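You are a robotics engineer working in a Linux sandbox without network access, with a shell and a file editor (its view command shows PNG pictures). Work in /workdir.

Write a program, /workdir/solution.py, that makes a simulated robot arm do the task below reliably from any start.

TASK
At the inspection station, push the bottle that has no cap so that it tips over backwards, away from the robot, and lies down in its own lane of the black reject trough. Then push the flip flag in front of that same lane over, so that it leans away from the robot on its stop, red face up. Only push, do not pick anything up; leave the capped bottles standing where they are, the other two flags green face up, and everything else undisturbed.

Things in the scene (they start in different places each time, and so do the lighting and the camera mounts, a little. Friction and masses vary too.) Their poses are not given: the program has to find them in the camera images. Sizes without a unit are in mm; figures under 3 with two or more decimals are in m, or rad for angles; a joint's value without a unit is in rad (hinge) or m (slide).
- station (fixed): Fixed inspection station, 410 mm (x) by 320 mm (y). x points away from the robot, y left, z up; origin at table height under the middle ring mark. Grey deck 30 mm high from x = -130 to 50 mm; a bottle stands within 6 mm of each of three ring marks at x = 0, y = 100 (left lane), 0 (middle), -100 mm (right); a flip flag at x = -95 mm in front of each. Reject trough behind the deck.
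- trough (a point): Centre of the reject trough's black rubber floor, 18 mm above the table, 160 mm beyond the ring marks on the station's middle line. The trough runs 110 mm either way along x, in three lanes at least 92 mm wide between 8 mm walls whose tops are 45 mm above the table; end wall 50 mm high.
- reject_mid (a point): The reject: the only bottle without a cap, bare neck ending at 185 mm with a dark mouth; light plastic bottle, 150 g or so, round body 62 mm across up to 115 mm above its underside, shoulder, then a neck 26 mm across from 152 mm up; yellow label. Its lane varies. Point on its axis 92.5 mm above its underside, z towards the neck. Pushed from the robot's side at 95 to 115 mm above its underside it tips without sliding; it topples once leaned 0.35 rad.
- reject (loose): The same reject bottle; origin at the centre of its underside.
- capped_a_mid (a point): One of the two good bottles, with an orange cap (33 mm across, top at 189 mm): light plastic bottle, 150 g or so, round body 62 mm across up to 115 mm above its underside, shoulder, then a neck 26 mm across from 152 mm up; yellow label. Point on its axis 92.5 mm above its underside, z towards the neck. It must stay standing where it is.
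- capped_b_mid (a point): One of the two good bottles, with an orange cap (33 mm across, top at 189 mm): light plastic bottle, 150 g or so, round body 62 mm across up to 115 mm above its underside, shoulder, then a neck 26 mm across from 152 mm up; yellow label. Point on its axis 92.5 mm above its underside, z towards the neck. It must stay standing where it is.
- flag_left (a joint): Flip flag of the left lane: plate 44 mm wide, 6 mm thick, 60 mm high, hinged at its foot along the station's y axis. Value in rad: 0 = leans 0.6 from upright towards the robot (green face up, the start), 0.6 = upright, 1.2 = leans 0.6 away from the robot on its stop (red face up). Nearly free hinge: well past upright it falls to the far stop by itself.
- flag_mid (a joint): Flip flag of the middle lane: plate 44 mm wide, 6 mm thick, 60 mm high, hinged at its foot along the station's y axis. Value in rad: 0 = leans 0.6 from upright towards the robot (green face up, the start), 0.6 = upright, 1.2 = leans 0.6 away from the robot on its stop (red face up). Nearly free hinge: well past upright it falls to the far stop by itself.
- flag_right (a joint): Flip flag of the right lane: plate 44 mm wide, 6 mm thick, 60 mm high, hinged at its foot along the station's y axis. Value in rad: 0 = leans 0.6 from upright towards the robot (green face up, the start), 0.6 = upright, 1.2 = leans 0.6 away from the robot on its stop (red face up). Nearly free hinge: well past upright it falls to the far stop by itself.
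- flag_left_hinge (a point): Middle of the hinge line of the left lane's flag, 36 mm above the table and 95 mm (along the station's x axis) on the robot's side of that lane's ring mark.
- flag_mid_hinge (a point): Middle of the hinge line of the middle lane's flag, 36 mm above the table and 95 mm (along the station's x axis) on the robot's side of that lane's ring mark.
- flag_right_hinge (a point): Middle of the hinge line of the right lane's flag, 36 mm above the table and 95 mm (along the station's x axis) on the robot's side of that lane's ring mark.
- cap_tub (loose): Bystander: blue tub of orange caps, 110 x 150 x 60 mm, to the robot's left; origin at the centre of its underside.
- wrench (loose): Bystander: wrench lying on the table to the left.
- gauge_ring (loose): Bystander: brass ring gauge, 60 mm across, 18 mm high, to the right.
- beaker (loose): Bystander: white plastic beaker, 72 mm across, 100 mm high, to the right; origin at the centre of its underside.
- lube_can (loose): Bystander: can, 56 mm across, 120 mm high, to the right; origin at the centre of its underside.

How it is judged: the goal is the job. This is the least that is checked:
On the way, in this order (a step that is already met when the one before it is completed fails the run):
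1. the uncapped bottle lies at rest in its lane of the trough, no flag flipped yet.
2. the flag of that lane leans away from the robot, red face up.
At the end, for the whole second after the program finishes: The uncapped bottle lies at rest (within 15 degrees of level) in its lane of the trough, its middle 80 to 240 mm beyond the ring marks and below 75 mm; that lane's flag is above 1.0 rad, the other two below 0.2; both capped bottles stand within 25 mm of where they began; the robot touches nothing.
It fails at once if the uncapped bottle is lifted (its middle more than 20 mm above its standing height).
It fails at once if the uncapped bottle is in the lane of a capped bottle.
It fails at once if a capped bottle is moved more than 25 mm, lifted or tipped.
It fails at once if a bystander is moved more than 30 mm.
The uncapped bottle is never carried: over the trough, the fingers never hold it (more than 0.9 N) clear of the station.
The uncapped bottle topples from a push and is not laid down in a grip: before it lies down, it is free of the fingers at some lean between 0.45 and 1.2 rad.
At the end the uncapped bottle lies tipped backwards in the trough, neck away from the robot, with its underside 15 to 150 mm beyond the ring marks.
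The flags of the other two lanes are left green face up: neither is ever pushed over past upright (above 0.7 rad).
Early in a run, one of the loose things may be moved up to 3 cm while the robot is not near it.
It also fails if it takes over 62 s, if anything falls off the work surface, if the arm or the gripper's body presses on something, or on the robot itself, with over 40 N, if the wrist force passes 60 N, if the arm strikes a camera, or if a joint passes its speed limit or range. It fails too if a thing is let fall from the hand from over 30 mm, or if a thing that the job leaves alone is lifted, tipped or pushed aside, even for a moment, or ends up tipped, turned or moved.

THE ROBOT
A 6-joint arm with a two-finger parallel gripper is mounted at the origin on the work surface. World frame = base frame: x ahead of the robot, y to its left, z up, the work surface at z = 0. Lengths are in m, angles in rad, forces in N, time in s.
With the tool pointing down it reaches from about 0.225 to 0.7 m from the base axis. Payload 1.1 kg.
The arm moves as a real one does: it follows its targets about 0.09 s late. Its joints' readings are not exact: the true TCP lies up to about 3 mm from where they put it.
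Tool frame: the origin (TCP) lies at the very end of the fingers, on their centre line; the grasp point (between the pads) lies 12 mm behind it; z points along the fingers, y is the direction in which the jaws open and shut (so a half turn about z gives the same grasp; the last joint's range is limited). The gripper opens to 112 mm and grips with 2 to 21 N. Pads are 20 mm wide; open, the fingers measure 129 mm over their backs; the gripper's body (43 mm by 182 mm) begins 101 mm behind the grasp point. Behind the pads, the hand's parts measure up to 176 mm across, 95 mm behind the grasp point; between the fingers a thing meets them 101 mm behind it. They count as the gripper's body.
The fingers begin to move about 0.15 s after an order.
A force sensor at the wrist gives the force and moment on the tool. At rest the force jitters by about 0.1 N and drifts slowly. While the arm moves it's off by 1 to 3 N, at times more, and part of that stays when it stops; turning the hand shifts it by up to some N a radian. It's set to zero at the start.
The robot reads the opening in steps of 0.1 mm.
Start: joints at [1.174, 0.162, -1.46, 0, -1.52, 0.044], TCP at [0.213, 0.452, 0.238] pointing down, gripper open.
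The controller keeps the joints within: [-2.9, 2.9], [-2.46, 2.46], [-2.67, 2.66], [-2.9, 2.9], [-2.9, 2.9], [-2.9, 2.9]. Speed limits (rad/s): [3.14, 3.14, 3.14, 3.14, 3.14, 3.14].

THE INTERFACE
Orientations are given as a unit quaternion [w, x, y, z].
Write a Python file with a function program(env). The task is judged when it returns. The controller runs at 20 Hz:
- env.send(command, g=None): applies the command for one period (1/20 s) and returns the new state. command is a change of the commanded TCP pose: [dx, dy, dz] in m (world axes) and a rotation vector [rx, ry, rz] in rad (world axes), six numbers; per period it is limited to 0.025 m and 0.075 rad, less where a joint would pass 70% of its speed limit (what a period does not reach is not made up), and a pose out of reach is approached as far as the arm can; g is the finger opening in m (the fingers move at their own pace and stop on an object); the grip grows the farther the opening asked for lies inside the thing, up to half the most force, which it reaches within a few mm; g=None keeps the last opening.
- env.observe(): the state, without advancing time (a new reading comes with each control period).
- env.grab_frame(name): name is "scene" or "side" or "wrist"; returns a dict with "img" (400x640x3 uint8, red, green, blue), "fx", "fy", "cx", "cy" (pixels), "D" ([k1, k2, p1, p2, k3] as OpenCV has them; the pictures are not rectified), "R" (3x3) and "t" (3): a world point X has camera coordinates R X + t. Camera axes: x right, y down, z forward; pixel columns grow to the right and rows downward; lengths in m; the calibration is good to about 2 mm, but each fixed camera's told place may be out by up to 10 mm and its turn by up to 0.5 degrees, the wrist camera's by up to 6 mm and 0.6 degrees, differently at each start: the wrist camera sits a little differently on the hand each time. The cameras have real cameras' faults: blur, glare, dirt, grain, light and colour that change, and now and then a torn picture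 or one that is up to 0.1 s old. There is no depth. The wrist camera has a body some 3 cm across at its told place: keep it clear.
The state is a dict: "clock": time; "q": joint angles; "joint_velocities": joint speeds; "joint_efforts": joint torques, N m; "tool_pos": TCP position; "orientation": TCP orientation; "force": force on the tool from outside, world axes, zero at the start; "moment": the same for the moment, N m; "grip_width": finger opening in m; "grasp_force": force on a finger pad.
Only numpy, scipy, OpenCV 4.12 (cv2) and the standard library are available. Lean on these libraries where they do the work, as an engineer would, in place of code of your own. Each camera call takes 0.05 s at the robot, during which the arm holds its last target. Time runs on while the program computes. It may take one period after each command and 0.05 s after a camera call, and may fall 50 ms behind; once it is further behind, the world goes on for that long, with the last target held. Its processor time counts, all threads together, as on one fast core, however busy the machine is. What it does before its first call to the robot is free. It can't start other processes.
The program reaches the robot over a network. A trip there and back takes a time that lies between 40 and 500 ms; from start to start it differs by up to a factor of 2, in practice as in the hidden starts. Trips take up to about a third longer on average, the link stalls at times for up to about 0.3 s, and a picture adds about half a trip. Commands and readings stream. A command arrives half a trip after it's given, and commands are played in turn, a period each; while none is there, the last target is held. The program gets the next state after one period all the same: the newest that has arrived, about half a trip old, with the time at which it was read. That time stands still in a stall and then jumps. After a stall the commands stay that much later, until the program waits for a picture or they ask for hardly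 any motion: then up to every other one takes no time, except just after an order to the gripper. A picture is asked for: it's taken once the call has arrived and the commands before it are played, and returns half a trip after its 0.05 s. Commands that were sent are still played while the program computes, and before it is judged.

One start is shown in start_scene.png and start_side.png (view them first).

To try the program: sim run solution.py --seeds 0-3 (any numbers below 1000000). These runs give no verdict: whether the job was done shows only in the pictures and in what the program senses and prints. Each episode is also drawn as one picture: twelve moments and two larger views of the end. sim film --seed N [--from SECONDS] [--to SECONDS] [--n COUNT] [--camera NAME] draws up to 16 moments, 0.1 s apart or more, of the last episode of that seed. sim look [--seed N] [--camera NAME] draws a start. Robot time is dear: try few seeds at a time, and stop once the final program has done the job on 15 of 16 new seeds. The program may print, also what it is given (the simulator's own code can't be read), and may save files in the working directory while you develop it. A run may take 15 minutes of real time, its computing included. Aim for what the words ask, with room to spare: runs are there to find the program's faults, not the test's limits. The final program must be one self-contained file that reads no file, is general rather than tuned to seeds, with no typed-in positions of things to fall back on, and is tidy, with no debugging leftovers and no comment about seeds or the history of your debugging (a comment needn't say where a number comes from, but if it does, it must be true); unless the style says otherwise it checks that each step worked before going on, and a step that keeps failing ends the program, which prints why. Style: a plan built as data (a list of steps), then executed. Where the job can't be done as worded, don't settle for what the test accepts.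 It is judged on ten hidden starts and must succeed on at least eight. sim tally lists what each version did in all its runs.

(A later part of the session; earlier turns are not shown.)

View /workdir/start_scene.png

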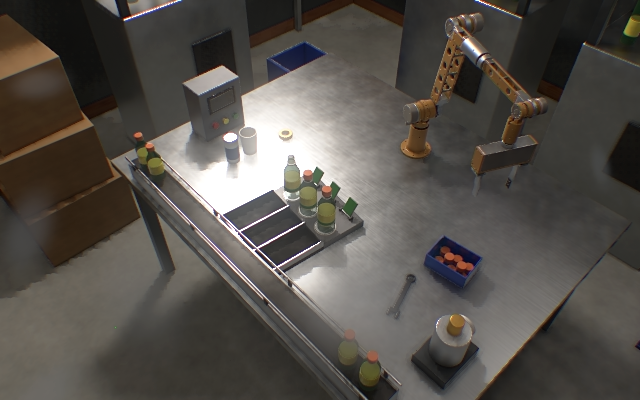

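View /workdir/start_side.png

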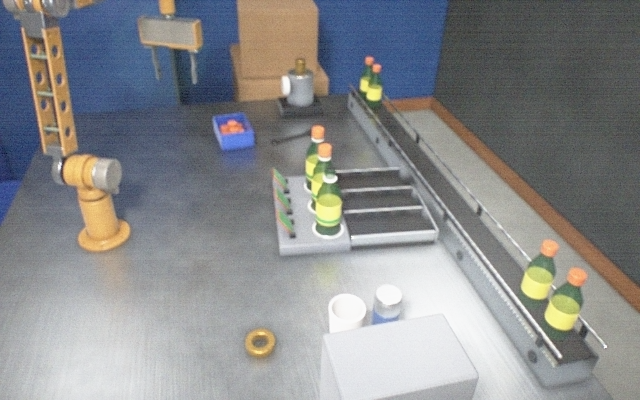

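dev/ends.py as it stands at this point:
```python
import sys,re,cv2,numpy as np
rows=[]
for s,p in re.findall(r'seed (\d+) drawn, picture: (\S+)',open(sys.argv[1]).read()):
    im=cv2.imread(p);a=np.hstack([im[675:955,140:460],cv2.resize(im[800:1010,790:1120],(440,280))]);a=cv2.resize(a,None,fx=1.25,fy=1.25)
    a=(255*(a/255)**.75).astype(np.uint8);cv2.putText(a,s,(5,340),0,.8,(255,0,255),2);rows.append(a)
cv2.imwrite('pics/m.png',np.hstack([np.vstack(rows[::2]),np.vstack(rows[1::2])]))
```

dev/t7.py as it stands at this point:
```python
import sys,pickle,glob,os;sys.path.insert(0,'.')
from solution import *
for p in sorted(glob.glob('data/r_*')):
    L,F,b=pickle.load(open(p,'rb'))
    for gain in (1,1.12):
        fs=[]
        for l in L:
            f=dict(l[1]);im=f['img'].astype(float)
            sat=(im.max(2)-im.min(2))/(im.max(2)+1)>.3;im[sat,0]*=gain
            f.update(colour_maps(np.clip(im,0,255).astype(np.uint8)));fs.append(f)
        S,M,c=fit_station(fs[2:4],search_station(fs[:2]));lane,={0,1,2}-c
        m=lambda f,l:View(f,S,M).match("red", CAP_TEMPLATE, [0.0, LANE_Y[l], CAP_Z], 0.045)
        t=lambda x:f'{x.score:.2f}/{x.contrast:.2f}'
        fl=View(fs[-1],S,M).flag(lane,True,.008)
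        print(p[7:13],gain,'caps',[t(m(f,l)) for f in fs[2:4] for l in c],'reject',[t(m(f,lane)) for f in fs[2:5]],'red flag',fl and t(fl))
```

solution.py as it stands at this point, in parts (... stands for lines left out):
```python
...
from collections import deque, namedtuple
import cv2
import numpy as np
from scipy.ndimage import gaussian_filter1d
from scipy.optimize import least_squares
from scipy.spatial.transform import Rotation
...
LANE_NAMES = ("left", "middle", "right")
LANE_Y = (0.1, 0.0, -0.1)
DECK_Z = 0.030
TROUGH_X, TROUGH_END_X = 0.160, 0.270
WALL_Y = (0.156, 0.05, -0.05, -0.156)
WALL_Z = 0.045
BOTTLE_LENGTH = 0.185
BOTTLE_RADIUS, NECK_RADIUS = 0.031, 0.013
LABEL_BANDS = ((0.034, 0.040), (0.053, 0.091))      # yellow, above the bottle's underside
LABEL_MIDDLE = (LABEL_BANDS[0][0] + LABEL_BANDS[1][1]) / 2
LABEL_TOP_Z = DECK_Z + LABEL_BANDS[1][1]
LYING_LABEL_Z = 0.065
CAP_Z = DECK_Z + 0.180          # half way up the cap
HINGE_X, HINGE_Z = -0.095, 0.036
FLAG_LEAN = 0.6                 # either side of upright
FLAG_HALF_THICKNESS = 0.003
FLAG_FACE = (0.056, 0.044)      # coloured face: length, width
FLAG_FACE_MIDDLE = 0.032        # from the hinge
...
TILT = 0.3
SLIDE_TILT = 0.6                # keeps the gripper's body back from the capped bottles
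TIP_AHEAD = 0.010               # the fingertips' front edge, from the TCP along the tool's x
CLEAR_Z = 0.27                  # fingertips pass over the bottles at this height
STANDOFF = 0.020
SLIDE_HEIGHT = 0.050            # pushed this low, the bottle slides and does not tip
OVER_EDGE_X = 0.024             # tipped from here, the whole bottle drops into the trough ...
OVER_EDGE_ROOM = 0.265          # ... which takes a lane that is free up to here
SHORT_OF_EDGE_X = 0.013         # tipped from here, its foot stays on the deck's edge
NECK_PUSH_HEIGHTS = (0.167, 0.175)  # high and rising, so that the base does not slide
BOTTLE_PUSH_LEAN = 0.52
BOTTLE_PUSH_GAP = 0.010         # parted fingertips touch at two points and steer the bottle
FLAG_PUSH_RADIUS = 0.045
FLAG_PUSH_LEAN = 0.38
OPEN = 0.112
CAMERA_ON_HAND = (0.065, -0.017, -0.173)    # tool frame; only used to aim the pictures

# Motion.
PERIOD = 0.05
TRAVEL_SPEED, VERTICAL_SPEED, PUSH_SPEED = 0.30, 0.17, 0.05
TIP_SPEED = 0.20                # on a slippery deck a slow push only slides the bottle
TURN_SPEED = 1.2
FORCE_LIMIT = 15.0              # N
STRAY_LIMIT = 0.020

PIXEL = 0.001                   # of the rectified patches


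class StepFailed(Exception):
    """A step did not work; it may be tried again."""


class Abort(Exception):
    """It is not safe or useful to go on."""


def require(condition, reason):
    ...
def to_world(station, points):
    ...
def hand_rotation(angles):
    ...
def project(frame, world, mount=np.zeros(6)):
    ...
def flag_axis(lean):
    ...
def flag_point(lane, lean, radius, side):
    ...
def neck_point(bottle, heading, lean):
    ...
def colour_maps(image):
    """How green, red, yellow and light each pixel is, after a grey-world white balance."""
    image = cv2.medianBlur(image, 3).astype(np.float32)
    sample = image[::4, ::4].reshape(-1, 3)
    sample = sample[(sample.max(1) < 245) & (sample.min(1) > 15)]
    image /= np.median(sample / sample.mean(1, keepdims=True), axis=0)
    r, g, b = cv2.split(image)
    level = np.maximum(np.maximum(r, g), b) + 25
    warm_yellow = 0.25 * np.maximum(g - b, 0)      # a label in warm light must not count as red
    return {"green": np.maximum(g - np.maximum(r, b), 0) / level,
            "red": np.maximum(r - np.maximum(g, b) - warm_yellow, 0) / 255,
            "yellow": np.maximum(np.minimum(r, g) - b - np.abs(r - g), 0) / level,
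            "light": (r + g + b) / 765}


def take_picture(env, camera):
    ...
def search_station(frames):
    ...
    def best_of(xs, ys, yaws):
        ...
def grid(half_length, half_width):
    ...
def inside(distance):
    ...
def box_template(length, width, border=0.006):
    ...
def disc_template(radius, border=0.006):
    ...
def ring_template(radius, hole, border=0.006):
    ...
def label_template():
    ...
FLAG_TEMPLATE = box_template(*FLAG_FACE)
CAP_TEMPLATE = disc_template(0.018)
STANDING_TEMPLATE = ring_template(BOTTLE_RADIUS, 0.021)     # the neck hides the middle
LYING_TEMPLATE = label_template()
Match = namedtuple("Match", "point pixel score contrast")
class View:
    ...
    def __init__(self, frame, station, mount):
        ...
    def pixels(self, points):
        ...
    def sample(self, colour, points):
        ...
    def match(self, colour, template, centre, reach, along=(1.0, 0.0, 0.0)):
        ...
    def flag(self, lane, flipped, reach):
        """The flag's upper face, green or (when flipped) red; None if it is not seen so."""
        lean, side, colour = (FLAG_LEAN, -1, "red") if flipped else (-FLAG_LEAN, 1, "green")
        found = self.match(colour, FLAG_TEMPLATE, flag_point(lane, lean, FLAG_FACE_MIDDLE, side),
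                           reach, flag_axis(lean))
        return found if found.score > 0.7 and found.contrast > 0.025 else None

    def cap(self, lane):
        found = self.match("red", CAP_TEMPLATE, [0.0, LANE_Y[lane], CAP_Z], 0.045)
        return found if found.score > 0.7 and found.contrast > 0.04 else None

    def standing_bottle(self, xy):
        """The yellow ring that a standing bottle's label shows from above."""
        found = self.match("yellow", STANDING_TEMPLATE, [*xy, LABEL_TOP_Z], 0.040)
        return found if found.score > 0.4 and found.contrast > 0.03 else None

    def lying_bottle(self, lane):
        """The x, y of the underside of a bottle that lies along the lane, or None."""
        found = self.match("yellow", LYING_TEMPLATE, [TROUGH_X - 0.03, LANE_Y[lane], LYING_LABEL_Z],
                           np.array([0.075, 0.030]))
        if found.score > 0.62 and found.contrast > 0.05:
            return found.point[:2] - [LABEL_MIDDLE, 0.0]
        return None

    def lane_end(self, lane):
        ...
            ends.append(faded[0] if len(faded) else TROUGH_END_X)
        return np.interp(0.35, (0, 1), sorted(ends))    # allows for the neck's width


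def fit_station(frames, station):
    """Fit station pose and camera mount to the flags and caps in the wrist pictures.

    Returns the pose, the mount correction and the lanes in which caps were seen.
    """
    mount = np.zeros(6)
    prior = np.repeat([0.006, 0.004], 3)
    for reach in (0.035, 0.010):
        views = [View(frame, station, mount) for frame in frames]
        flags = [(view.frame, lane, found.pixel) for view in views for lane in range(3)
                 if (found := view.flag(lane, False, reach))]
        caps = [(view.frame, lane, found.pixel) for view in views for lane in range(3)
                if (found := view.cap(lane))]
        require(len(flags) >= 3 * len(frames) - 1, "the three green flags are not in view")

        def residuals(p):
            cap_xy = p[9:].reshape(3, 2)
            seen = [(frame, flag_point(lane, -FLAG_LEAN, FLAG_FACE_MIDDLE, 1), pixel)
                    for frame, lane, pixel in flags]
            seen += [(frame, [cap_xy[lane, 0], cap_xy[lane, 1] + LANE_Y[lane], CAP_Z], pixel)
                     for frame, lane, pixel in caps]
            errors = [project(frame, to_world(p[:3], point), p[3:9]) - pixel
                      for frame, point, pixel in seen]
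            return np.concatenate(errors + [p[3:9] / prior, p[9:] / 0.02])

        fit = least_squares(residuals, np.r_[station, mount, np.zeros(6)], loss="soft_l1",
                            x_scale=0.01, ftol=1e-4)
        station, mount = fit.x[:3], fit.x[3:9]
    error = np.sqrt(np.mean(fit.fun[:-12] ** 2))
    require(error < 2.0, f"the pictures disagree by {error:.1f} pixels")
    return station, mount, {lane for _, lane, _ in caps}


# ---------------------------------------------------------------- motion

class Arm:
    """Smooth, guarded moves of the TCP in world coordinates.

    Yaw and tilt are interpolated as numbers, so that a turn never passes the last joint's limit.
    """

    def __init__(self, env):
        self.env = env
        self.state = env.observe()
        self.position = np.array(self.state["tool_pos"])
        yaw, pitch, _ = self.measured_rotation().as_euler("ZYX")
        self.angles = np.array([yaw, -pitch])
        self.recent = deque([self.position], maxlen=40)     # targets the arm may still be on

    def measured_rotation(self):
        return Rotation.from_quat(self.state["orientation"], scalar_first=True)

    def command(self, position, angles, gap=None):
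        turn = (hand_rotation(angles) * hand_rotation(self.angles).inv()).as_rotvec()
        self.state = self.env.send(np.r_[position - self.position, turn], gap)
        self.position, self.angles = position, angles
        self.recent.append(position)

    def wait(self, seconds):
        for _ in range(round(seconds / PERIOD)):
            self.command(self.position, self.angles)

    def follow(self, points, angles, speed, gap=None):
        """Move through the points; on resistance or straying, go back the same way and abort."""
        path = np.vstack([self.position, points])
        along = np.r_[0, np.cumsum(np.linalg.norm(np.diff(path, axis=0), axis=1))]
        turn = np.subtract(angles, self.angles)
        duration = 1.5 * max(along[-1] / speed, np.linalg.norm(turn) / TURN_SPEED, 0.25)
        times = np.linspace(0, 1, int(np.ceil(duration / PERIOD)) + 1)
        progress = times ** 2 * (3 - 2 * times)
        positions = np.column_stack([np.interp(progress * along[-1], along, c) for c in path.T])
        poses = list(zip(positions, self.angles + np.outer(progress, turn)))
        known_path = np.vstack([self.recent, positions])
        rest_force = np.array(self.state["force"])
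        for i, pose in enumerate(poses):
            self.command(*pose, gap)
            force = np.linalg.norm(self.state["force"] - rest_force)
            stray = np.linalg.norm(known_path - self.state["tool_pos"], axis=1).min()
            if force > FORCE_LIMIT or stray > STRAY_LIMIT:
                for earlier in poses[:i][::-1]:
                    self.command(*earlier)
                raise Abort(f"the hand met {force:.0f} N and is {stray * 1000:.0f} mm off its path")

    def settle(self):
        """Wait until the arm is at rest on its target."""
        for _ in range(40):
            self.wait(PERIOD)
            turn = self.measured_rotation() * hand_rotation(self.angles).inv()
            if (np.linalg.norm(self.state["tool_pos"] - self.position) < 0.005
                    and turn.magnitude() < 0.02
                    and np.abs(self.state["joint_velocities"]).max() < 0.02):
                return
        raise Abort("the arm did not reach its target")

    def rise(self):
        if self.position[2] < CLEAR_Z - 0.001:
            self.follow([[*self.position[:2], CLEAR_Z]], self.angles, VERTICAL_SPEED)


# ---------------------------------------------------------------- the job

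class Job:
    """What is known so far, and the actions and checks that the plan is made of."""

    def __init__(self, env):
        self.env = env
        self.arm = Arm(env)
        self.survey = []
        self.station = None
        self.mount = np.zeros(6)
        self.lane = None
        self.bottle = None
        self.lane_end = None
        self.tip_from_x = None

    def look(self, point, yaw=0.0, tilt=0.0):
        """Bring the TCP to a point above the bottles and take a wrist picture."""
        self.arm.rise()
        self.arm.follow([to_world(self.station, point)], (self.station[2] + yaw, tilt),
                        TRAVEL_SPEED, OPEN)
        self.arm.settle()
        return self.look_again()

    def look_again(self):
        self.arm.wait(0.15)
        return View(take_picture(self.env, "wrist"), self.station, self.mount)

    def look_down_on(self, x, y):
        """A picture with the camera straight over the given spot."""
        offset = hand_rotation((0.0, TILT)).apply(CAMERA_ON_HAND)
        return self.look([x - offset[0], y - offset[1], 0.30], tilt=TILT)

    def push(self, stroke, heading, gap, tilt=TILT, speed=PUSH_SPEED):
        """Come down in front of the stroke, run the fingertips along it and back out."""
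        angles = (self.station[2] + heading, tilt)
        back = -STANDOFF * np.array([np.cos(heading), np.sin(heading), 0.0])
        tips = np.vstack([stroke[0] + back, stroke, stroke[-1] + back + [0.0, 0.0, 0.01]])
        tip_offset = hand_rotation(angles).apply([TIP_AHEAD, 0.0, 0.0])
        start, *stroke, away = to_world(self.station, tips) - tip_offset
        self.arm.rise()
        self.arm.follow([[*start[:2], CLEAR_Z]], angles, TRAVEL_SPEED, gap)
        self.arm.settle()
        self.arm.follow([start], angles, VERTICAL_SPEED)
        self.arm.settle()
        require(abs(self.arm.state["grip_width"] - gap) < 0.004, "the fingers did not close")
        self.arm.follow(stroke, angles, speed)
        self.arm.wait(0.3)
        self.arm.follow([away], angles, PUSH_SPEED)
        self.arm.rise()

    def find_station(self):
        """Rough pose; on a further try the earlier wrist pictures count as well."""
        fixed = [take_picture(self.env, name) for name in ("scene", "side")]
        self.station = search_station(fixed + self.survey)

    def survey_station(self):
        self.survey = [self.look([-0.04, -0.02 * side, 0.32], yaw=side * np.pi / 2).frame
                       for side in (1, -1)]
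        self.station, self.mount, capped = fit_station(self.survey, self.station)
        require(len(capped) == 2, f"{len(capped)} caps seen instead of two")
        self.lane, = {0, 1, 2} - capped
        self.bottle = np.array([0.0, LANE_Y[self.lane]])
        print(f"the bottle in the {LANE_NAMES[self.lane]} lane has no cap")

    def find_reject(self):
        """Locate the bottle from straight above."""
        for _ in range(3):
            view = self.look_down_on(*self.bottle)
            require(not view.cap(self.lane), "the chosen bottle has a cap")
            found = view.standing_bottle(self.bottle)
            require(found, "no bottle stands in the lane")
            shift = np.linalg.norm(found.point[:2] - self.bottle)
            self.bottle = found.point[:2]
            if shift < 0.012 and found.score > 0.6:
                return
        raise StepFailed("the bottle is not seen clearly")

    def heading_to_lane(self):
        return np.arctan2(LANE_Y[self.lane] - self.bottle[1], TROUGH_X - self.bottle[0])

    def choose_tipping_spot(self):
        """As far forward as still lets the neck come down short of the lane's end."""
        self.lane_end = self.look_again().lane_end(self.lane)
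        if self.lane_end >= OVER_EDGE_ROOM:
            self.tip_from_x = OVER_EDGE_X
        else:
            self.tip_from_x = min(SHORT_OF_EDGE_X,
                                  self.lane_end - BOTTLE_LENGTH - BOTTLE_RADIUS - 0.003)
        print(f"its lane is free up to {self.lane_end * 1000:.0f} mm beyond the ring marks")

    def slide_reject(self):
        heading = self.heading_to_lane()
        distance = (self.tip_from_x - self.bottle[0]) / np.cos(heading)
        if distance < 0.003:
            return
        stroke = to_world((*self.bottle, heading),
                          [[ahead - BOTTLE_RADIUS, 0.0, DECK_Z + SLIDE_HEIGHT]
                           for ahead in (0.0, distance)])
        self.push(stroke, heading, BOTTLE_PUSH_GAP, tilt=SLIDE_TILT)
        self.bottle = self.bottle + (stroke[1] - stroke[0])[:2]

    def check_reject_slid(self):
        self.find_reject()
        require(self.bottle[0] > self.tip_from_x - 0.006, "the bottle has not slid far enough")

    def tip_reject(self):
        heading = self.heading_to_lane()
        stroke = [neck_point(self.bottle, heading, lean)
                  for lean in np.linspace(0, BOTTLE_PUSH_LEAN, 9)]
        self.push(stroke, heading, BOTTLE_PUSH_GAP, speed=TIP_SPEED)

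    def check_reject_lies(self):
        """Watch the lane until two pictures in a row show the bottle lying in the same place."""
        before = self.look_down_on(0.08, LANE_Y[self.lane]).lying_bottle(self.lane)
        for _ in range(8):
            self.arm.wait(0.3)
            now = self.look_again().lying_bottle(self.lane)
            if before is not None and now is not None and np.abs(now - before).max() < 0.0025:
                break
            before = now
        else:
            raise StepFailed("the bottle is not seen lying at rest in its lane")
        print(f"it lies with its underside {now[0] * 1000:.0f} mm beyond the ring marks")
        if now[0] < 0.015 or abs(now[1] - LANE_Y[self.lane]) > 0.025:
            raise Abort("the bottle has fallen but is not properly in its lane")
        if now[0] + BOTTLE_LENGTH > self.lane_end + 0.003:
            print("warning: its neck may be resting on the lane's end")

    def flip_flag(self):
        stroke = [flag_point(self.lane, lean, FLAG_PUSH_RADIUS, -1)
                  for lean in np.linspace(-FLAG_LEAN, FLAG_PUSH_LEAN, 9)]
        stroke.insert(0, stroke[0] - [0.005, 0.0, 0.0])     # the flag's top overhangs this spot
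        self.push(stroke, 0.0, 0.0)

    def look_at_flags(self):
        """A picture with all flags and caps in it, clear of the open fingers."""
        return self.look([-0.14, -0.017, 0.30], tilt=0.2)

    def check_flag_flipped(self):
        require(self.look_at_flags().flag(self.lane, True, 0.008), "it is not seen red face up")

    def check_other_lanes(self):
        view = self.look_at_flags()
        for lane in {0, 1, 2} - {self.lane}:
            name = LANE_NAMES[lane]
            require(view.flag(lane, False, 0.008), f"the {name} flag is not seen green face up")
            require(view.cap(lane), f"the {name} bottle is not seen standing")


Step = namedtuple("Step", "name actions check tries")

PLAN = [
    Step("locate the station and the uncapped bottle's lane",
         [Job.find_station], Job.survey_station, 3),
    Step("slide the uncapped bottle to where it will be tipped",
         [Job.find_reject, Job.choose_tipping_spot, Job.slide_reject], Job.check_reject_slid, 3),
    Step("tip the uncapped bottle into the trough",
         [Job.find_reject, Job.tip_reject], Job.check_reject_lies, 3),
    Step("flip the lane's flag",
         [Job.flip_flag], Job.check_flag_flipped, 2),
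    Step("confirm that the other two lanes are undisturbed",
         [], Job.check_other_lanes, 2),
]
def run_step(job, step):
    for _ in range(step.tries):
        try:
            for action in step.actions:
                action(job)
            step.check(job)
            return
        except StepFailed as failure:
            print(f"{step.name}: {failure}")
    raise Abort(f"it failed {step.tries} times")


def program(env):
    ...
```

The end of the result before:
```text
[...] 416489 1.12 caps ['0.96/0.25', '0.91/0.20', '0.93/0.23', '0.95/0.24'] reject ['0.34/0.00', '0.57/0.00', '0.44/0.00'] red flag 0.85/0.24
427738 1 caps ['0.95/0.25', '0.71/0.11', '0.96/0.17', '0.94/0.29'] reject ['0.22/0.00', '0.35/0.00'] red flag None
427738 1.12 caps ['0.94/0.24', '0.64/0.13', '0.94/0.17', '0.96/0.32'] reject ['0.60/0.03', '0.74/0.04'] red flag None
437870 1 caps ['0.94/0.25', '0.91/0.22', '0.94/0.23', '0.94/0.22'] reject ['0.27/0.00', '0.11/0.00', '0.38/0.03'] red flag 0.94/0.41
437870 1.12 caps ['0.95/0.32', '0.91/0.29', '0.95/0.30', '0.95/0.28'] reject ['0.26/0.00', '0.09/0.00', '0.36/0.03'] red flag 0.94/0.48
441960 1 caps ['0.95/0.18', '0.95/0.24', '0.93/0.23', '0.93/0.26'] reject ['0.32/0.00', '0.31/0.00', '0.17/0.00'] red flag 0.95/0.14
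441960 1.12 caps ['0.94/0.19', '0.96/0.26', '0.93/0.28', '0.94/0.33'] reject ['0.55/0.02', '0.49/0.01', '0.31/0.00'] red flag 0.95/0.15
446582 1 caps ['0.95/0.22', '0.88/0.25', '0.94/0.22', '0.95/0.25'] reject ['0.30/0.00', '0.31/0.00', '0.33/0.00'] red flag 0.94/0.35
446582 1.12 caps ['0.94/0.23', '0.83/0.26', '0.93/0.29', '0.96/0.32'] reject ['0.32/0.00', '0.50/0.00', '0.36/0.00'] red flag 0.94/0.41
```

```bash
cd /workdir; python3 - <<'E'
s=open('solution.py').read()
s=s.replace("warm_yellow = 0.25 * np.maximum(g - b, 0)      # a label in warm light must not count as red","warm_yellow = 0.1 * np.maximum(g - b, 0)       # labels look slightly red in warm light")
a='''        caps = [(view.frame, lane, found.pixel) for view in views for lane in range(3)
                if (found := view.cap(lane))]
'''
assert a in s
s=s.replace(a,'''        caps = [(view.frame, lane, found.pixel) for view in views
                for lane, found in view.caps().items()]
''')
a=s.index('    def cap(self'); b=s.index('    def standing_bottle')
s=s[:a]+'''    def caps(self):
        """The caps seen, by lane; a blob far fainter than the strongest one is not a cap."""
        found = [self.match("red", CAP_TEMPLATE, [0.0, y, CAP_Z], 0.045) for y in LANE_Y]
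        least = max(0.04, 0.35 * max(cap.contrast for cap in found))
        return {lane: cap for lane, cap in enumerate(found)
                if cap.score > 0.62 and cap.contrast > least}

'''+s[b:]
s=s.replace('require(not view.cap(self.lane),','require(self.lane not in view.caps(),')
s=s.replace('''        view = self.look_at_flags()
        for''','''        view = self.look_at_flags()
        caps = view.caps()
        for''').replace('require(view.cap(lane),','require(lane in caps,')
open('solution.py','w').write(s)
t=open('dev/t7.py').read().replace("fl and t(fl))","fl and t(fl),lane,[list(View(f,S,M).caps()) for f in fs[2:5]+fs[-1:]])")
open('dev/t7.py','w').write(t)
E
grep -n '\.cap(' solution.py; python3 dev/t7.py
```

```text
398660 1 caps ['0.95/0.18', '0.92/0.21', '0.94/0.21', '0.94/0.21'] reject ['0.18/0.00', '0.08/0.00', '0.31/0.00'] red flag 0.94/0.43 0 [[1, 2], [1, 2], [1, 2], [1, 2]]
398660 1.12 caps ['0.95/0.23', '0.92/0.27', '0.95/0.26', '0.94/0.27'] reject ['0.30/0.01', '0.11/0.00', '0.45/0.01'] red flag 0.94/0.51 0 [[1, 2], [1, 2], [1, 2], [1, 2]]
399646 1 caps ['0.71/0.06', '0.69/0.07', '0.93/0.25', '0.96/0.29'] reject ['0.39/0.00', '0.32/0.00', '0.51/0.00'] red flag 0.95/0.47 1 [[0, 2], [0, 2], [0, 2], [0, 2]]
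399646 1.12 caps ['0.55/0.07', '0.63/0.07', '0.93/0.30', '0.97/0.37'] reject ['0.48/0.01', '0.58/0.01', '0.32/0.00'] red flag 0.95/0.50 1 [[2], [0, 2], [0, 2], [0, 2]]
408923 1 caps ['0.87/0.19', '0.94/0.28', '0.88/0.19', '0.94/0.22'] reject ['0.32/0.01', '0.34/0.02', '0.34/0.02'] red flag 0.93/0.27 2 [[0, 1], [0, 1], [0, 1], [0, 1]]
408923 1.12 caps ['0.87/0.18', '0.96/0.29', '0.87/0.20', '0.94/0.21'] reject ['0.54/0.03', '0.47/0.03', '0.30/0.02'] red flag 0.94/0.34 2 [[0, 1], [0, 1], [0, 1], [0, 1]]
410527 1 caps ['0.95/0.17', '0.84/0.23', '0.93/0.16', '0.95/0.20'] reject ['0.40/0.01', '0.60/0.01', '0.42/0.00'] red flag 0.95/0.15 1 [[0, 2], [0, 2], [0, 2], [0, 2]]
410527 1.12 caps ['0.90/0.17', '0.78/0.23', '0.91/0.22', '0.96/0.25'] reject ['0.60/0.04', '0.51/0.02', '0.37/0.01'] red flag 0.94/0.18 1 [[0, 2], [0, 2], [0, 2], [0, 2]]
416489 1 caps ['0.96/0.20', '0.91/0.17', '0.93/0.19', '0.95/0.19'] reject ['0.32/0.00', '0.61/0.00', '0.48/0.00'] red flag 0.85/0.19 1 [[0, 2], [0, 2], [0, 2], [0, 2]]
416489 1.12 caps ['0.96/0.27', '0.91/0.22', '0.93/0.25', '0.95/0.25'] reject ['0.40/0.01', '0.50/0.01', '0.41/0.00'] red flag 0.85/0.24 1 [[0, 2], [0, 2], [0, 2], [0, 2]]
427738 1 caps ['0.95/0.27', '0.77/0.14', '0.97/0.21', '0.95/0.32'] reject ['0.65/0.01', '0.74/0.02'] red flag None 0 [[1, 2], [1, 2], [1, 2]]
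427738 1.12 caps ['0.93/0.26', '0.68/0.15', '0.90/0.19', '0.95/0.33'] reject ['0.62/0.07', '0.78/0.07'] red flag None 0 [[1, 2], [1, 2], [1, 2]]
437870 1 caps ['0.95/0.27', '0.91/0.24', '0.94/0.25', '0.95/0.24'] reject ['0.28/0.00', '0.28/0.00', '0.37/0.03'] red flag 0.94/0.41 0 [[1, 2], [1, 2], [1, 2], [1, 2]]
437870 1.12 caps ['0.96/0.33', '0.90/0.31', '0.95/0.31', '0.95/0.30'] reject ['0.28/0.00', '0.13/0.00', '0.35/0.03'] red flag 0.94/0.48 0 [[1, 2], [1, 2], [1, 2], [1, 2]]
441960 1 caps ['0.96/0.21', '0.95/0.27', '0.93/0.26', '0.94/0.28'] reject ['0.38/0.00', '0.38/0.00', '0.18/0.00'] red flag 0.95/0.14 2 [[0, 1], [0, 1], [0, 1], [0, 1]]
441960 1.12 caps ['0.92/0.20', '0.95/0.29', '0.93/0.31', '0.94/0.35'] reject ['0.58/0.04', '0.52/0.03', '0.28/0.01'] red flag 0.95/0.15 2 [[0, 1], [0, 1], [0, 1], [0, 1]]
446582 1 caps ['0.96/0.25', '0.88/0.28', '0.93/0.24', '0.96/0.27'] reject ['0.31/0.00', '0.34/0.00', '0.38/0.00'] red flag 0.94/0.35 1 [[0, 2], [0, 2], [0, 2], [0, 2]]
446582 1.12 caps ['0.94/0.25', '0.84/0.28', '0.93/0.31', '0.96/0.33'] reject ['0.56/0.03', '0.54/0.02', '0.32/0.01'] red flag 0.94/0.41 1 [[0, 2], [0, 2], [0, 2], [0, 2]]
```

```bash
cd /workdir; sim run solution.py --seeds 300-307 | tee dev/final4.txt | grep -v -e 'done: [lstf]' -e drawn -e printed; python3 dev/ends.py dev/final4.txt
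```

View /workdir/pics/m.png

```text
seed 300: ran (38.03 s, 0.14 s of it while the program computed)
  peaks (forces smoothed over 0.04 s; joint_speed as a share of its limit): {'wrist_N': 2.35, 'joint_speed': 0.58}
    the bottle in the middle lane has no cap
    its lane is free up to 256 mm beyond the ring marks
    it lies with its underside 38 mm beyond the ring marks
    done: confirm that the other two lanes are undisturbed
seed 301: ran (30.02 s, 0.47 s of it while the program computed)
  peaks (forces smoothed over 0.04 s; joint_speed as a share of its limit): {'wrist_N': 0.76, 'joint_speed': 0.39}
    locate the station and the uncapped bottle's lane: 1 caps seen instead of two
    locate the station and the uncapped bottle's lane: 1 caps seen instead of two
    locate the station and the uncapped bottle's lane: 1 caps seen instead of two
    stopped, could not locate the station and the uncapped bottle's lane: it failed 3 times
seed 302: ran (37.97 s, 0.16 s of it while the program computed)
  peaks (forces smoothed over 0.04 s; joint_speed as a share of its limit): {'wrist_N': 1.69, 'joint_speed': 0.58}
    the bottle in the right lane has no cap
    its lane is free up to 246 mm beyond the ring marks
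    it lies with its underside 37 mm beyond the ring marks
    done: confirm that the other two lanes are undisturbed
seed 303: ran (37.72 s, 0.12 s of it while the program computed)
  peaks (forces smoothed over 0.04 s; joint_speed as a share of its limit): {'wrist_N': 3.55, 'joint_speed': 0.57}
    the bottle in the left lane has no cap
    its lane is free up to 268 mm beyond the ring marks
    it lies with its underside 72 mm beyond the ring marks
    done: confirm that the other two lanes are undisturbed
seed 304: ran (38.42 s, 0.12 s of it while the program computed)
  peaks (forces smoothed over 0.04 s; joint_speed as a share of its limit): {'wrist_N': 2.92, 'joint_speed': 0.57}
    the bottle in the right lane has no cap
    its lane is free up to 250 mm beyond the ring marks
    it lies with its underside 41 mm beyond the ring marks
    done: confirm that the other two lanes are undisturbed
seed 305: ran (38.97 s, 0.11 s of it while the program computed)
  peaks (forces smoothed over 0.04 s; joint_speed as a share of its limit): {'wrist_N': 1.68, 'joint_speed': 0.58}
    the bottle in the right lane has no cap
    its lane is free up to 248 mm beyond the ring marks
    it lies with its underside 39 mm beyond the ring marks
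    done: confirm that the other two lanes are undisturbed
seed 306: ran (38.23 s, 0.17 s of it while the program computed)
  peaks (forces smoothed over 0.04 s; joint_speed as a share of its limit): {'wrist_N': 2.88, 'joint_speed': 0.55}
    the bottle in the left lane has no cap
    its lane is free up to 269 mm beyond the ring marks
    it lies with its underside 74 mm beyond the ring marks
    done: confirm that the other two lanes are undisturbed
seed 307: ran (38.29 s, 0.07 s of it while the program computed)
  peaks (forces smoothed over 0.04 s; joint_speed as a share of its limit): {'wrist_N': 1.92, 'joint_speed': 0.57}
    the bottle in the right lane has no cap
    its lane is free up to 245 mm beyond the ring marks
    it lies with its underside 37 mm beyond the ring marks
    confirm that the other two lanes are undisturbed: the middle flag is not seen green face up
    confirm that the other two lanes are undisturbed: the middle flag is not seen green face up
    stopped, could not confirm that the other two lanes are undisturbed: it failed 2 times
8 run
```

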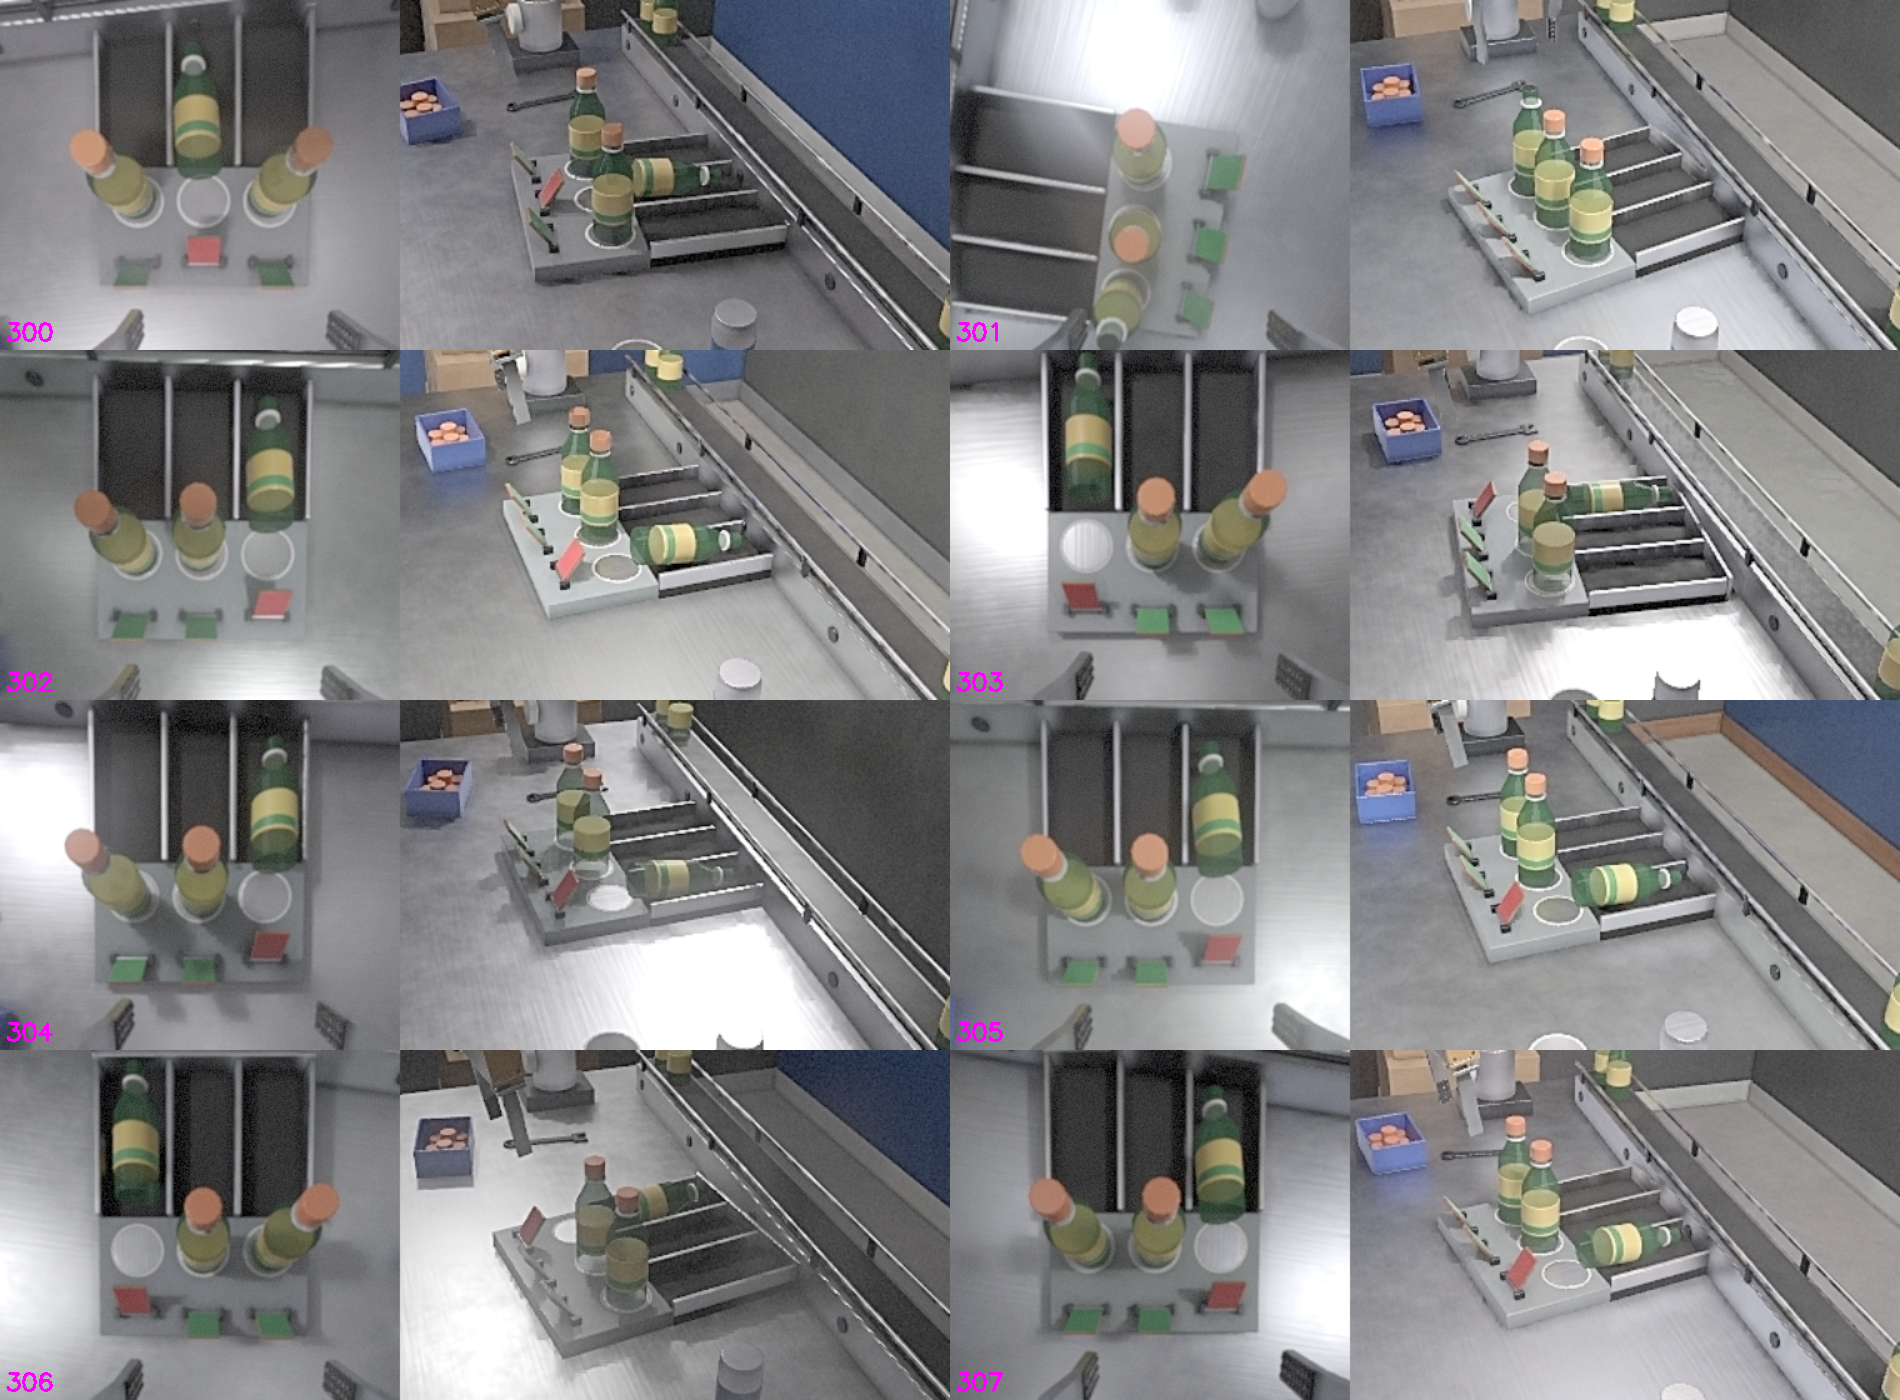

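```bash
cd /workdir; (cat solution.py dev/tail.py; echo "PLAN=[PLAN[0]._replace(tries=2)]") > dev/survey_only.py; sim run dev/survey_only.py --seeds 301; cat solution.py dev/tail.py > dev/logged.py; sim run dev/logged.py --seeds 307 | tail -22; cat > dev/t8.py <<'E'
import sys,pickle,glob,os;sys.path.insert(0,'.')
from solution import *
ps=sorted(glob.glob('data/r_*'),key=os.path.getmtime)
L=pickle.load(open(ps[-2],'rb'))[0];L2=pickle.load(open(ps[-1],'rb'))[0];print(ps[-2:],[l[2] for l in L])
fs=[l[1] for l in L]
for f in fs+[L2[-1][1]]:f.update(colour_maps(f['img']))
S,M,c=fit_station(fs[2:4],L[2][2]);print(S,M,c)
for f in fs[2:4]+fs[6:8]:
    print([(np.round(m.point[:2]*1e3).tolist(),round(float(m.score),2),round(float(m.contrast),2)) for l in range(3) for m in [View(f,S,M).match("red", CAP_TEMPLATE, [0.0, LANE_Y[l], CAP_Z], 0.045)]])
g=lambda m,k:cv2.cvtColor(np.clip(m*k,0,255).astype(np.uint8),cv2.COLOR_GRAY2BGR)
F=fs[2:4]+[L2[-1][1]]
cv2.imwrite('pics/m.png',np.vstack([np.hstack([f['img'][...,::-1] for f in F]),np.hstack([g(F[0]['red'],900),g(F[1]['red'],900),g(F[2]['green'],900)])]))
E
python3 dev/t8.py
```

View /workdir/pics/m.png

```text
seed 301: ran (20.25 s, 0.4 s of it while the program computed)
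  peaks (forces smoothed over 0.04 s; joint_speed as a share of its limit): {'wrist_N': 0.76, 'joint_speed': 0.39}
  printed:
    locate the station and the uncapped bottle's lane: 1 caps seen instead of two
    locate the station and the uncapped bottle's lane: 1 caps seen instead of two
    stopped, could not locate the station and the uncapped bottle's lane: it failed 2 times
    441408 [ 0.5852 -0.0642  0.1726] [-0.0015 -0.0012 -0.0001 -0.0011  0.0014  0.0006] None [0.1, 0.3, 4.6, 9.2, 9.4, 9.6, 14.3, 18.8]
seed 301 drawn, picture: /workdir/pics/film_58_301.png
1 run
        yellow (77, 79) [ 97. -92.  65.] 0.68 0.1
        yellow (77, 79) [ 97. -92.  65.] 0.7 0.11
    it lies with its underside 34 mm beyond the ring marks
    done: tip the uncapped bottle into the trough
        red (69, 57) [ -78. -100.   66.] 0.94 0.19
    done: flip the lane's flag
        red (49, 49) [  0.  98. 210.] 0.92 0.23
        red (49, 49) [  1.  -4. 210.] 0.95 0.25
        red (49, 49) [ 38. -61. 210.] 0.54 0.04
        green (69, 57) [-109.  101.   62.] 0.93 0.28
        green (69, 57) [-108.   -1.   61.] 0.69 0.07
    confirm that the other two lanes are undisturbed: the middle flag is not seen green face up
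        red (49, 49) [  0.  98. 210.] 0.92 0.23
        red (49, 49) [  1.  -4. 210.] 0.95 0.25
        red (49, 49) [ 38. -61. 210.] 0.55 0.04
        green (69, 57) [-111.  101.   64.] 0.94 0.28
        green (69, 57) [-108.   -1.   60.] 0.69 0.07
    confirm that the other two lanes are undisturbed: the middle flag is not seen green face up
    stopped, could not confirm that the other two lanes are undisturbed: it failed 2 times
    389691 [0.5987 0.0406 0.1757] [ 0.0065  0.0001 -0.0004  0.0078 -0.0013  0.0001] [ 0.011  -0.1046] [0.1, 0.2, 4.1, 8.6, 11.3, 11.6, 19.5, 20.3, 25.4, 26.0, 35.5, 36.2, 37.0]
seed 307 drawn, picture: /workdir/pics/film_59_307.png
1 run
['data/r_441408.pkl', 'data/r_389691.pkl'] [None, None, array([ 0.585, -0.045,  0.3  ]), array([ 0.585, -0.045,  0.3  ]), array([ 0.58511012, -0.06419917,  0.17410593]), array([ 0.58511012, -0.06419917,  0.17410593]), array([ 0.58 , -0.045,  0.33 ]), array([ 0.58 , -0.045,  0.33 ])]
[ 0.58511012 -0.06419917  0.17410593] [-1.52519687e-03 -1.04594944e-03 -6.71653843e-05 -1.07512119e-03
  1.52055331e-03  1.09250267e-03] {1}
[([-4.0, 96.0], 0.3, 0.0), ([-3.0, -1.0], 0.95, 0.23), ([4.0, -92.0], 0.6, 0.08)]
[([45.0, 101.0], 0.36, 0.0), ([-5.0, 2.0], 0.83, 0.03), ([2.0, -96.0], 0.36, 0.02)]
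[([38.0, 96.0], 0.26, 0.0), ([-3.0, -1.0], 0.94, 0.23), ([4.0, -93.0], 0.61, 0.08)]
[([40.0, 97.0], 0.41, 0.01), ([-5.0, 2.0], 0.81, 0.03), ([2.0, -96.0], 0.36, 0.02)]
```

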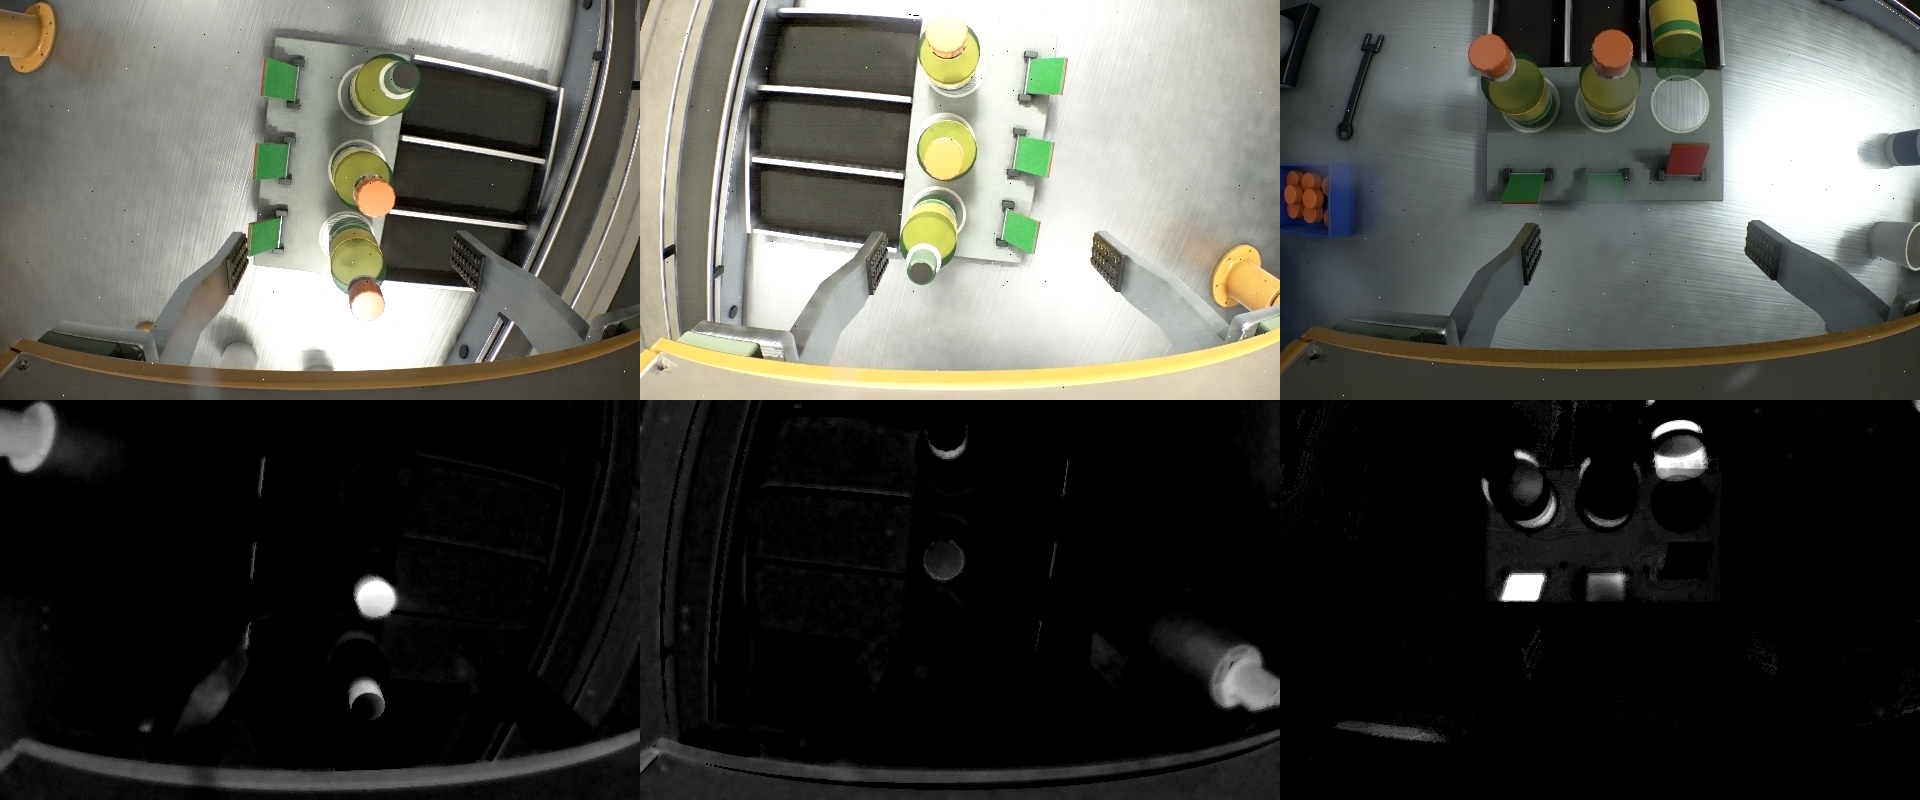

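```bash
cd /workdir; python3 - <<'E'
s=open('solution.py').read()
def rep(a,b):
    global s
    assert a in s,a
    s=s.replace(a,b)
def between(a,b,t):
    global s
    s=s[:s.index(a)]+t+s[s.index(b):]
rep('''CAMERA_ON_HAND = (0.065, -0.017, -0.173)    # tool frame; only used to aim the pictures
''','''
# Looking.
CAMERA_ON_HAND = (0.065, -0.017, -0.173)    # tool frame; only used to aim the pictures
LOOK_TILTS = (0.3, 0.5)         # the second shifts the picture past any dirt on the lens
PIXEL = 0.001                   # of the rectified patches
''')
rep('''
PIXEL = 0.001                   # of the rectified patches


class''','''

class''')
rep("found.score > 0.7 and found.contrast > 0.025","found.score > 0.6 and found.contrast > 0.025")
rep("found.score > 0.62 and found.contrast > 0.05","found.score > 0.55 and found.contrast > 0.04")
between('    def caps(self)','    def standing_bottle','''    def cap_matches(self):
        return [self.match("red", CAP_TEMPLATE, [0.0, y, CAP_Z], 0.045) for y in LANE_Y]

    def caps(self):
        """The clearly seen caps, by lane; a blob far fainter than the strongest is not one."""
        found = self.cap_matches()
        least = max(0.04, 0.35 * max(cap.contrast for cap in found))
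        return {lane: cap for lane, cap in enumerate(found)
                if cap.score > 0.62 and cap.contrast > least}

    def cap_evidence(self):
        """For each lane, redness times brightness of the bottle's top.

        An overexposed cap loses its colour, but is then far brighter than an open mouth.
        """
        u, v = grid(0.004, 0.004)
        tops = [np.stack(np.broadcast_arrays(u, v + y, DECK_Z + BOTTLE_LENGTH), -1) for y in LANE_Y]
        brightness = np.array([np.median(self.sample("img", top)[..., 0]) / 255 for top in tops])
        redness = np.array([max(cap.contrast, 0.0) for cap in self.cap_matches()])
        return (redness + 0.01) * brightness

''')
rep('''    Returns the pose, the mount correction and the lanes in which caps were seen.
''','''    Returns the pose and the mount correction.
''')
rep("for reach in (0.035, 0.010):","for reach in (np.array([0.065, 0.045]), 0.015):")
rep('''        require(len(flags) >= 3 * len(frames) - 1, "the three green flags are not in view")
''','''        require(len(flags) > 3 and {lane for _, lane, _ in flags} == {0, 1, 2},
                "the three green flags are not in view")
''')
rep("return station, mount, {lane for _, lane, _ in caps}","return station, mount")
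rep('''        self.survey = []
''','''        self.attempt = 0        # of the current step; further tries look from elsewhere
        self.survey = []
''')
rep('''    for _ in range(step.tries):
''','''    for attempt in range(step.tries):
        job.attempt = attempt
''')
between('    def look_down_on','    def push','''    def look_down_on(self, x, y, attempt):
        """A picture with the camera straight over the given spot."""
        tilt = LOOK_TILTS[attempt % len(LOOK_TILTS)]
        offset = hand_rotation((0.0, tilt)).apply(CAMERA_ON_HAND)
        return self.look([x - offset[0], y - offset[1], 0.30], tilt=tilt)

''')
between('    def survey_station','    def heading_to_lane','''    def survey_station(self):
        yaw = np.pi / 2 - 0.3 * self.attempt
        self.survey = [self.look([-0.04 - 0.02 * self.attempt, -0.02 * side, 0.32], side * yaw).frame
                       for side in (1, -1)]
        self.station, self.mount = fit_station(self.survey, self.station)
        evidence = sum(View(f, self.station, self.mount).cap_evidence() for f in self.survey)
        self.lane, runner_up, _ = np.argsort(evidence)
        require(evidence[self.lane] < 0.4 * evidence[runner_up],
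                "it is not clear which bottle has no cap")
        self.bottle = np.array([0.0, LANE_Y[self.lane]])
        print(f"the bottle in the {LANE_NAMES[self.lane]} lane has no cap")

    def find_reject(self):
        """Locate the bottle from straight above."""
        for attempt in range(4):
            view = self.look_down_on(*self.bottle, attempt)
            require(self.lane not in view.caps(), "the chosen bottle has a cap")
            if found := view.standing_bottle(self.bottle):
                shift = np.linalg.norm(found.point[:2] - self.bottle)
                self.bottle = found.point[:2]
                if shift < 0.012 and found.score > 0.6:
                    return
        raise StepFailed("no bottle is clearly seen standing in the lane")

''')
rep('''    def survey_station(self):
        yaw = np.pi / 2 - 0.3 * self.attempt
        self.survey = [self.look([-0.04 - 0.02 * self.attempt, -0.02 * side, 0.32], side * yaw).frame
                       for side in (1, -1)]
''','''    def survey_station(self):
        x, yaw = -0.04 - 0.02 * self.attempt, np.pi / 2 - 0.3 * self.attempt
        self.survey = [self.look([x, -0.02 * side, 0.32], side * yaw).frame for side in (1, -1)]
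''')
rep("self.lane_end = self.look_again().lane_end(self.lane)","self.lane_end = self.look_down_on(*self.bottle, self.attempt).lane_end(self.lane)")
between('    def check_reject_lies','    def flip_flag','''    def watch_reject_rest(self):
        """Where its underside is, once two pictures in a row show it lying in the same place."""
        for attempt in range(len(LOOK_TILTS)):
            before = self.look_down_on(0.08, LANE_Y[self.lane], attempt).lying_bottle(self.lane)
            for _ in range(4):
                self.arm.wait(0.3)
                now = self.look_again().lying_bottle(self.lane)
                if before is not None and now is not None and np.abs(now - before).max() < 0.0025:
                    return now
                before = now
        raise StepFailed("the bottle is not seen lying at rest in its lane")

    def check_reject_lies(self):
        x, y = self.watch_reject_rest()
        print(f"it lies with its underside {x * 1000:.0f} mm beyond the ring marks")
        if x < 0.015 or abs(y - LANE_Y[self.lane]) > 0.025:
            raise Abort("the bottle has fallen but is not properly in its lane")
        if x + BOTTLE_LENGTH > self.lane_end + 0.003:
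            print("warning: its neck may be resting on the lane's end")

''')
between('    def look_at_flags','Step = namedtuple','''    def flag_views(self):
        """Pictures with all flags and caps clear of the open fingers, taken as they are needed."""
        for y in (0.0, 0.05, -0.05):
            yield self.look([-0.14, y + CAMERA_ON_HAND[1], 0.30], tilt=0.2)

    def check_flag_flipped(self):
        require(any(view.flag(self.lane, True, 0.008) for view in self.flag_views()),
                "it is not seen red face up")

    def check_other_lanes(self):
        flags = {0, 1, 2} - {self.lane}
        bottles = set(flags)
        for view in self.flag_views():
            flags = {lane for lane in flags if not view.flag(lane, False, 0.008)}
            bottles -= set(view.caps())
            if not flags and not bottles:
                return
        require(not flags, "a flag is not seen green face up")
        raise StepFailed("a capped bottle is not seen standing")


''')
rep("Job.check_other_lanes, 2","Job.check_other_lanes, 1")
rep('raise Abort(f"it failed {step.tries} times")','raise Abort("no tries are left")')
open('solution.py','w').write(s)
E
awk 'length>100' solution.py
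cat > dev/t9.py <<'E'
import sys,pickle,glob,os;sys.path.insert(0,'.')
from solution import *
np.set_printoptions(precision=3,suppress=True)
rng=np.random.default_rng(0)
for p in sorted(glob.glob('data/r_*')):
    L,F,b=pickle.load(open(p,'rb'));o=[]
    for gain in (1,(1.12,1,1),1.5,.5):
        fs=[]
        for l in L[:4]:
            f=dict(l[1]);f['img']=np.clip(f['img']*np.array(gain,float),0,255).astype(np.uint8);f.update(colour_maps(f['img']));fs.append(f)
        try:
            c=search_station(fs[:2]);S,M=fit_station(fs[2:4],c)
        except StepFailed as e: o.append(str(e));continue
        e=sum(View(f,S,M).cap_evidence() for f in fs[2:4]);a=np.argsort(e);o.append(f'{a[0]}:{e[a[0]]/e[a[1]]:.2f}')
        if gain==1:
            S0=S;err=[]
            for k in range(8):
                try: err.append(np.abs(fit_station(fs[2:4],S+rng.choice([-1,1],3)*[.022,.025,.17])[0]-S)[:2].max()*1e3)
                except StepFailed: err.append(np.nan)
            d=c-S
    print(p[7:13],o,'coarse',d,np.round(err,1))
E
python3 dev/t9.py
```

```text
389691 ['2:0.05', '2:0.05', '2:0.10', '2:0.08'] coarse [ 0.001 -0.006 -0.046] [0.1 0.3 0.3 0.1 0.1 0.1 0.1 0.1]
398660 ['0:0.01', '0:0.01', '0:0.01', '0:0.01'] coarse [-0.013  0.     0.057] [0.1 0.1 0.2 0.  0.2 0.2 0.2 0.3]
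399646 ['1:0.02', '1:0.03', '1:0.10', '1:0.04'] coarse [-0.009  0.004  0.054] [0.1 0.3 nan 0.5 0.5 0.3 0.5 0.5]
408923 ['2:0.04', '2:0.06', '2:0.47', '2:0.06'] coarse [-0.013  0.021  0.03 ] [0.4 nan nan 0.3 0.4 0.3 0.3 0.3]
410527 ['1:0.03', '1:0.05', '1:0.05', '1:0.05'] coarse [0.003 0.023 0.032] [0.2 nan 0.1 0.1 nan 0.3 0.3 0.3]
416489 ['1:0.02', '1:0.01', '1:0.01', '1:0.03'] coarse [0.002 0.003 0.043] [nan 0.1 0.2 0.1 nan 0.1 nan 0.2]
427738 ['0:0.03', '0:0.05', '0:0.28', '0:0.04'] coarse [-0.     0.008  0.054] [0.2 0.2 nan 0.1 nan 0.1 0.2 0.1]
437870 ['0:0.01', '0:0.01', '0:0.01', '0:0.02'] coarse [ 0.003 -0.     0.049] [0.2 0.3 nan 0.2 0.3 nan 0.3 0.3]
441408 ['0:0.07', '0:0.08', '0:0.18', '0:0.11'] coarse [-0.     0.019  0.126] [0.  nan 0.7 0.5 0.2 0.2 0.2 0. ]
441960 ['2:0.02', '2:0.02', '2:0.07', '2:0.03'] coarse [-0.001  0.007  0.032] [nan nan nan 0.6 0.1 0.  0.4 nan]
446582 ['1:0.01', '1:0.01', '1:0.02', '1:0.02'] coarse [-0.004  0.006  0.085] [0.3 0.1 0.1 0.2 0.2 0.2 0.1 0.3]
```

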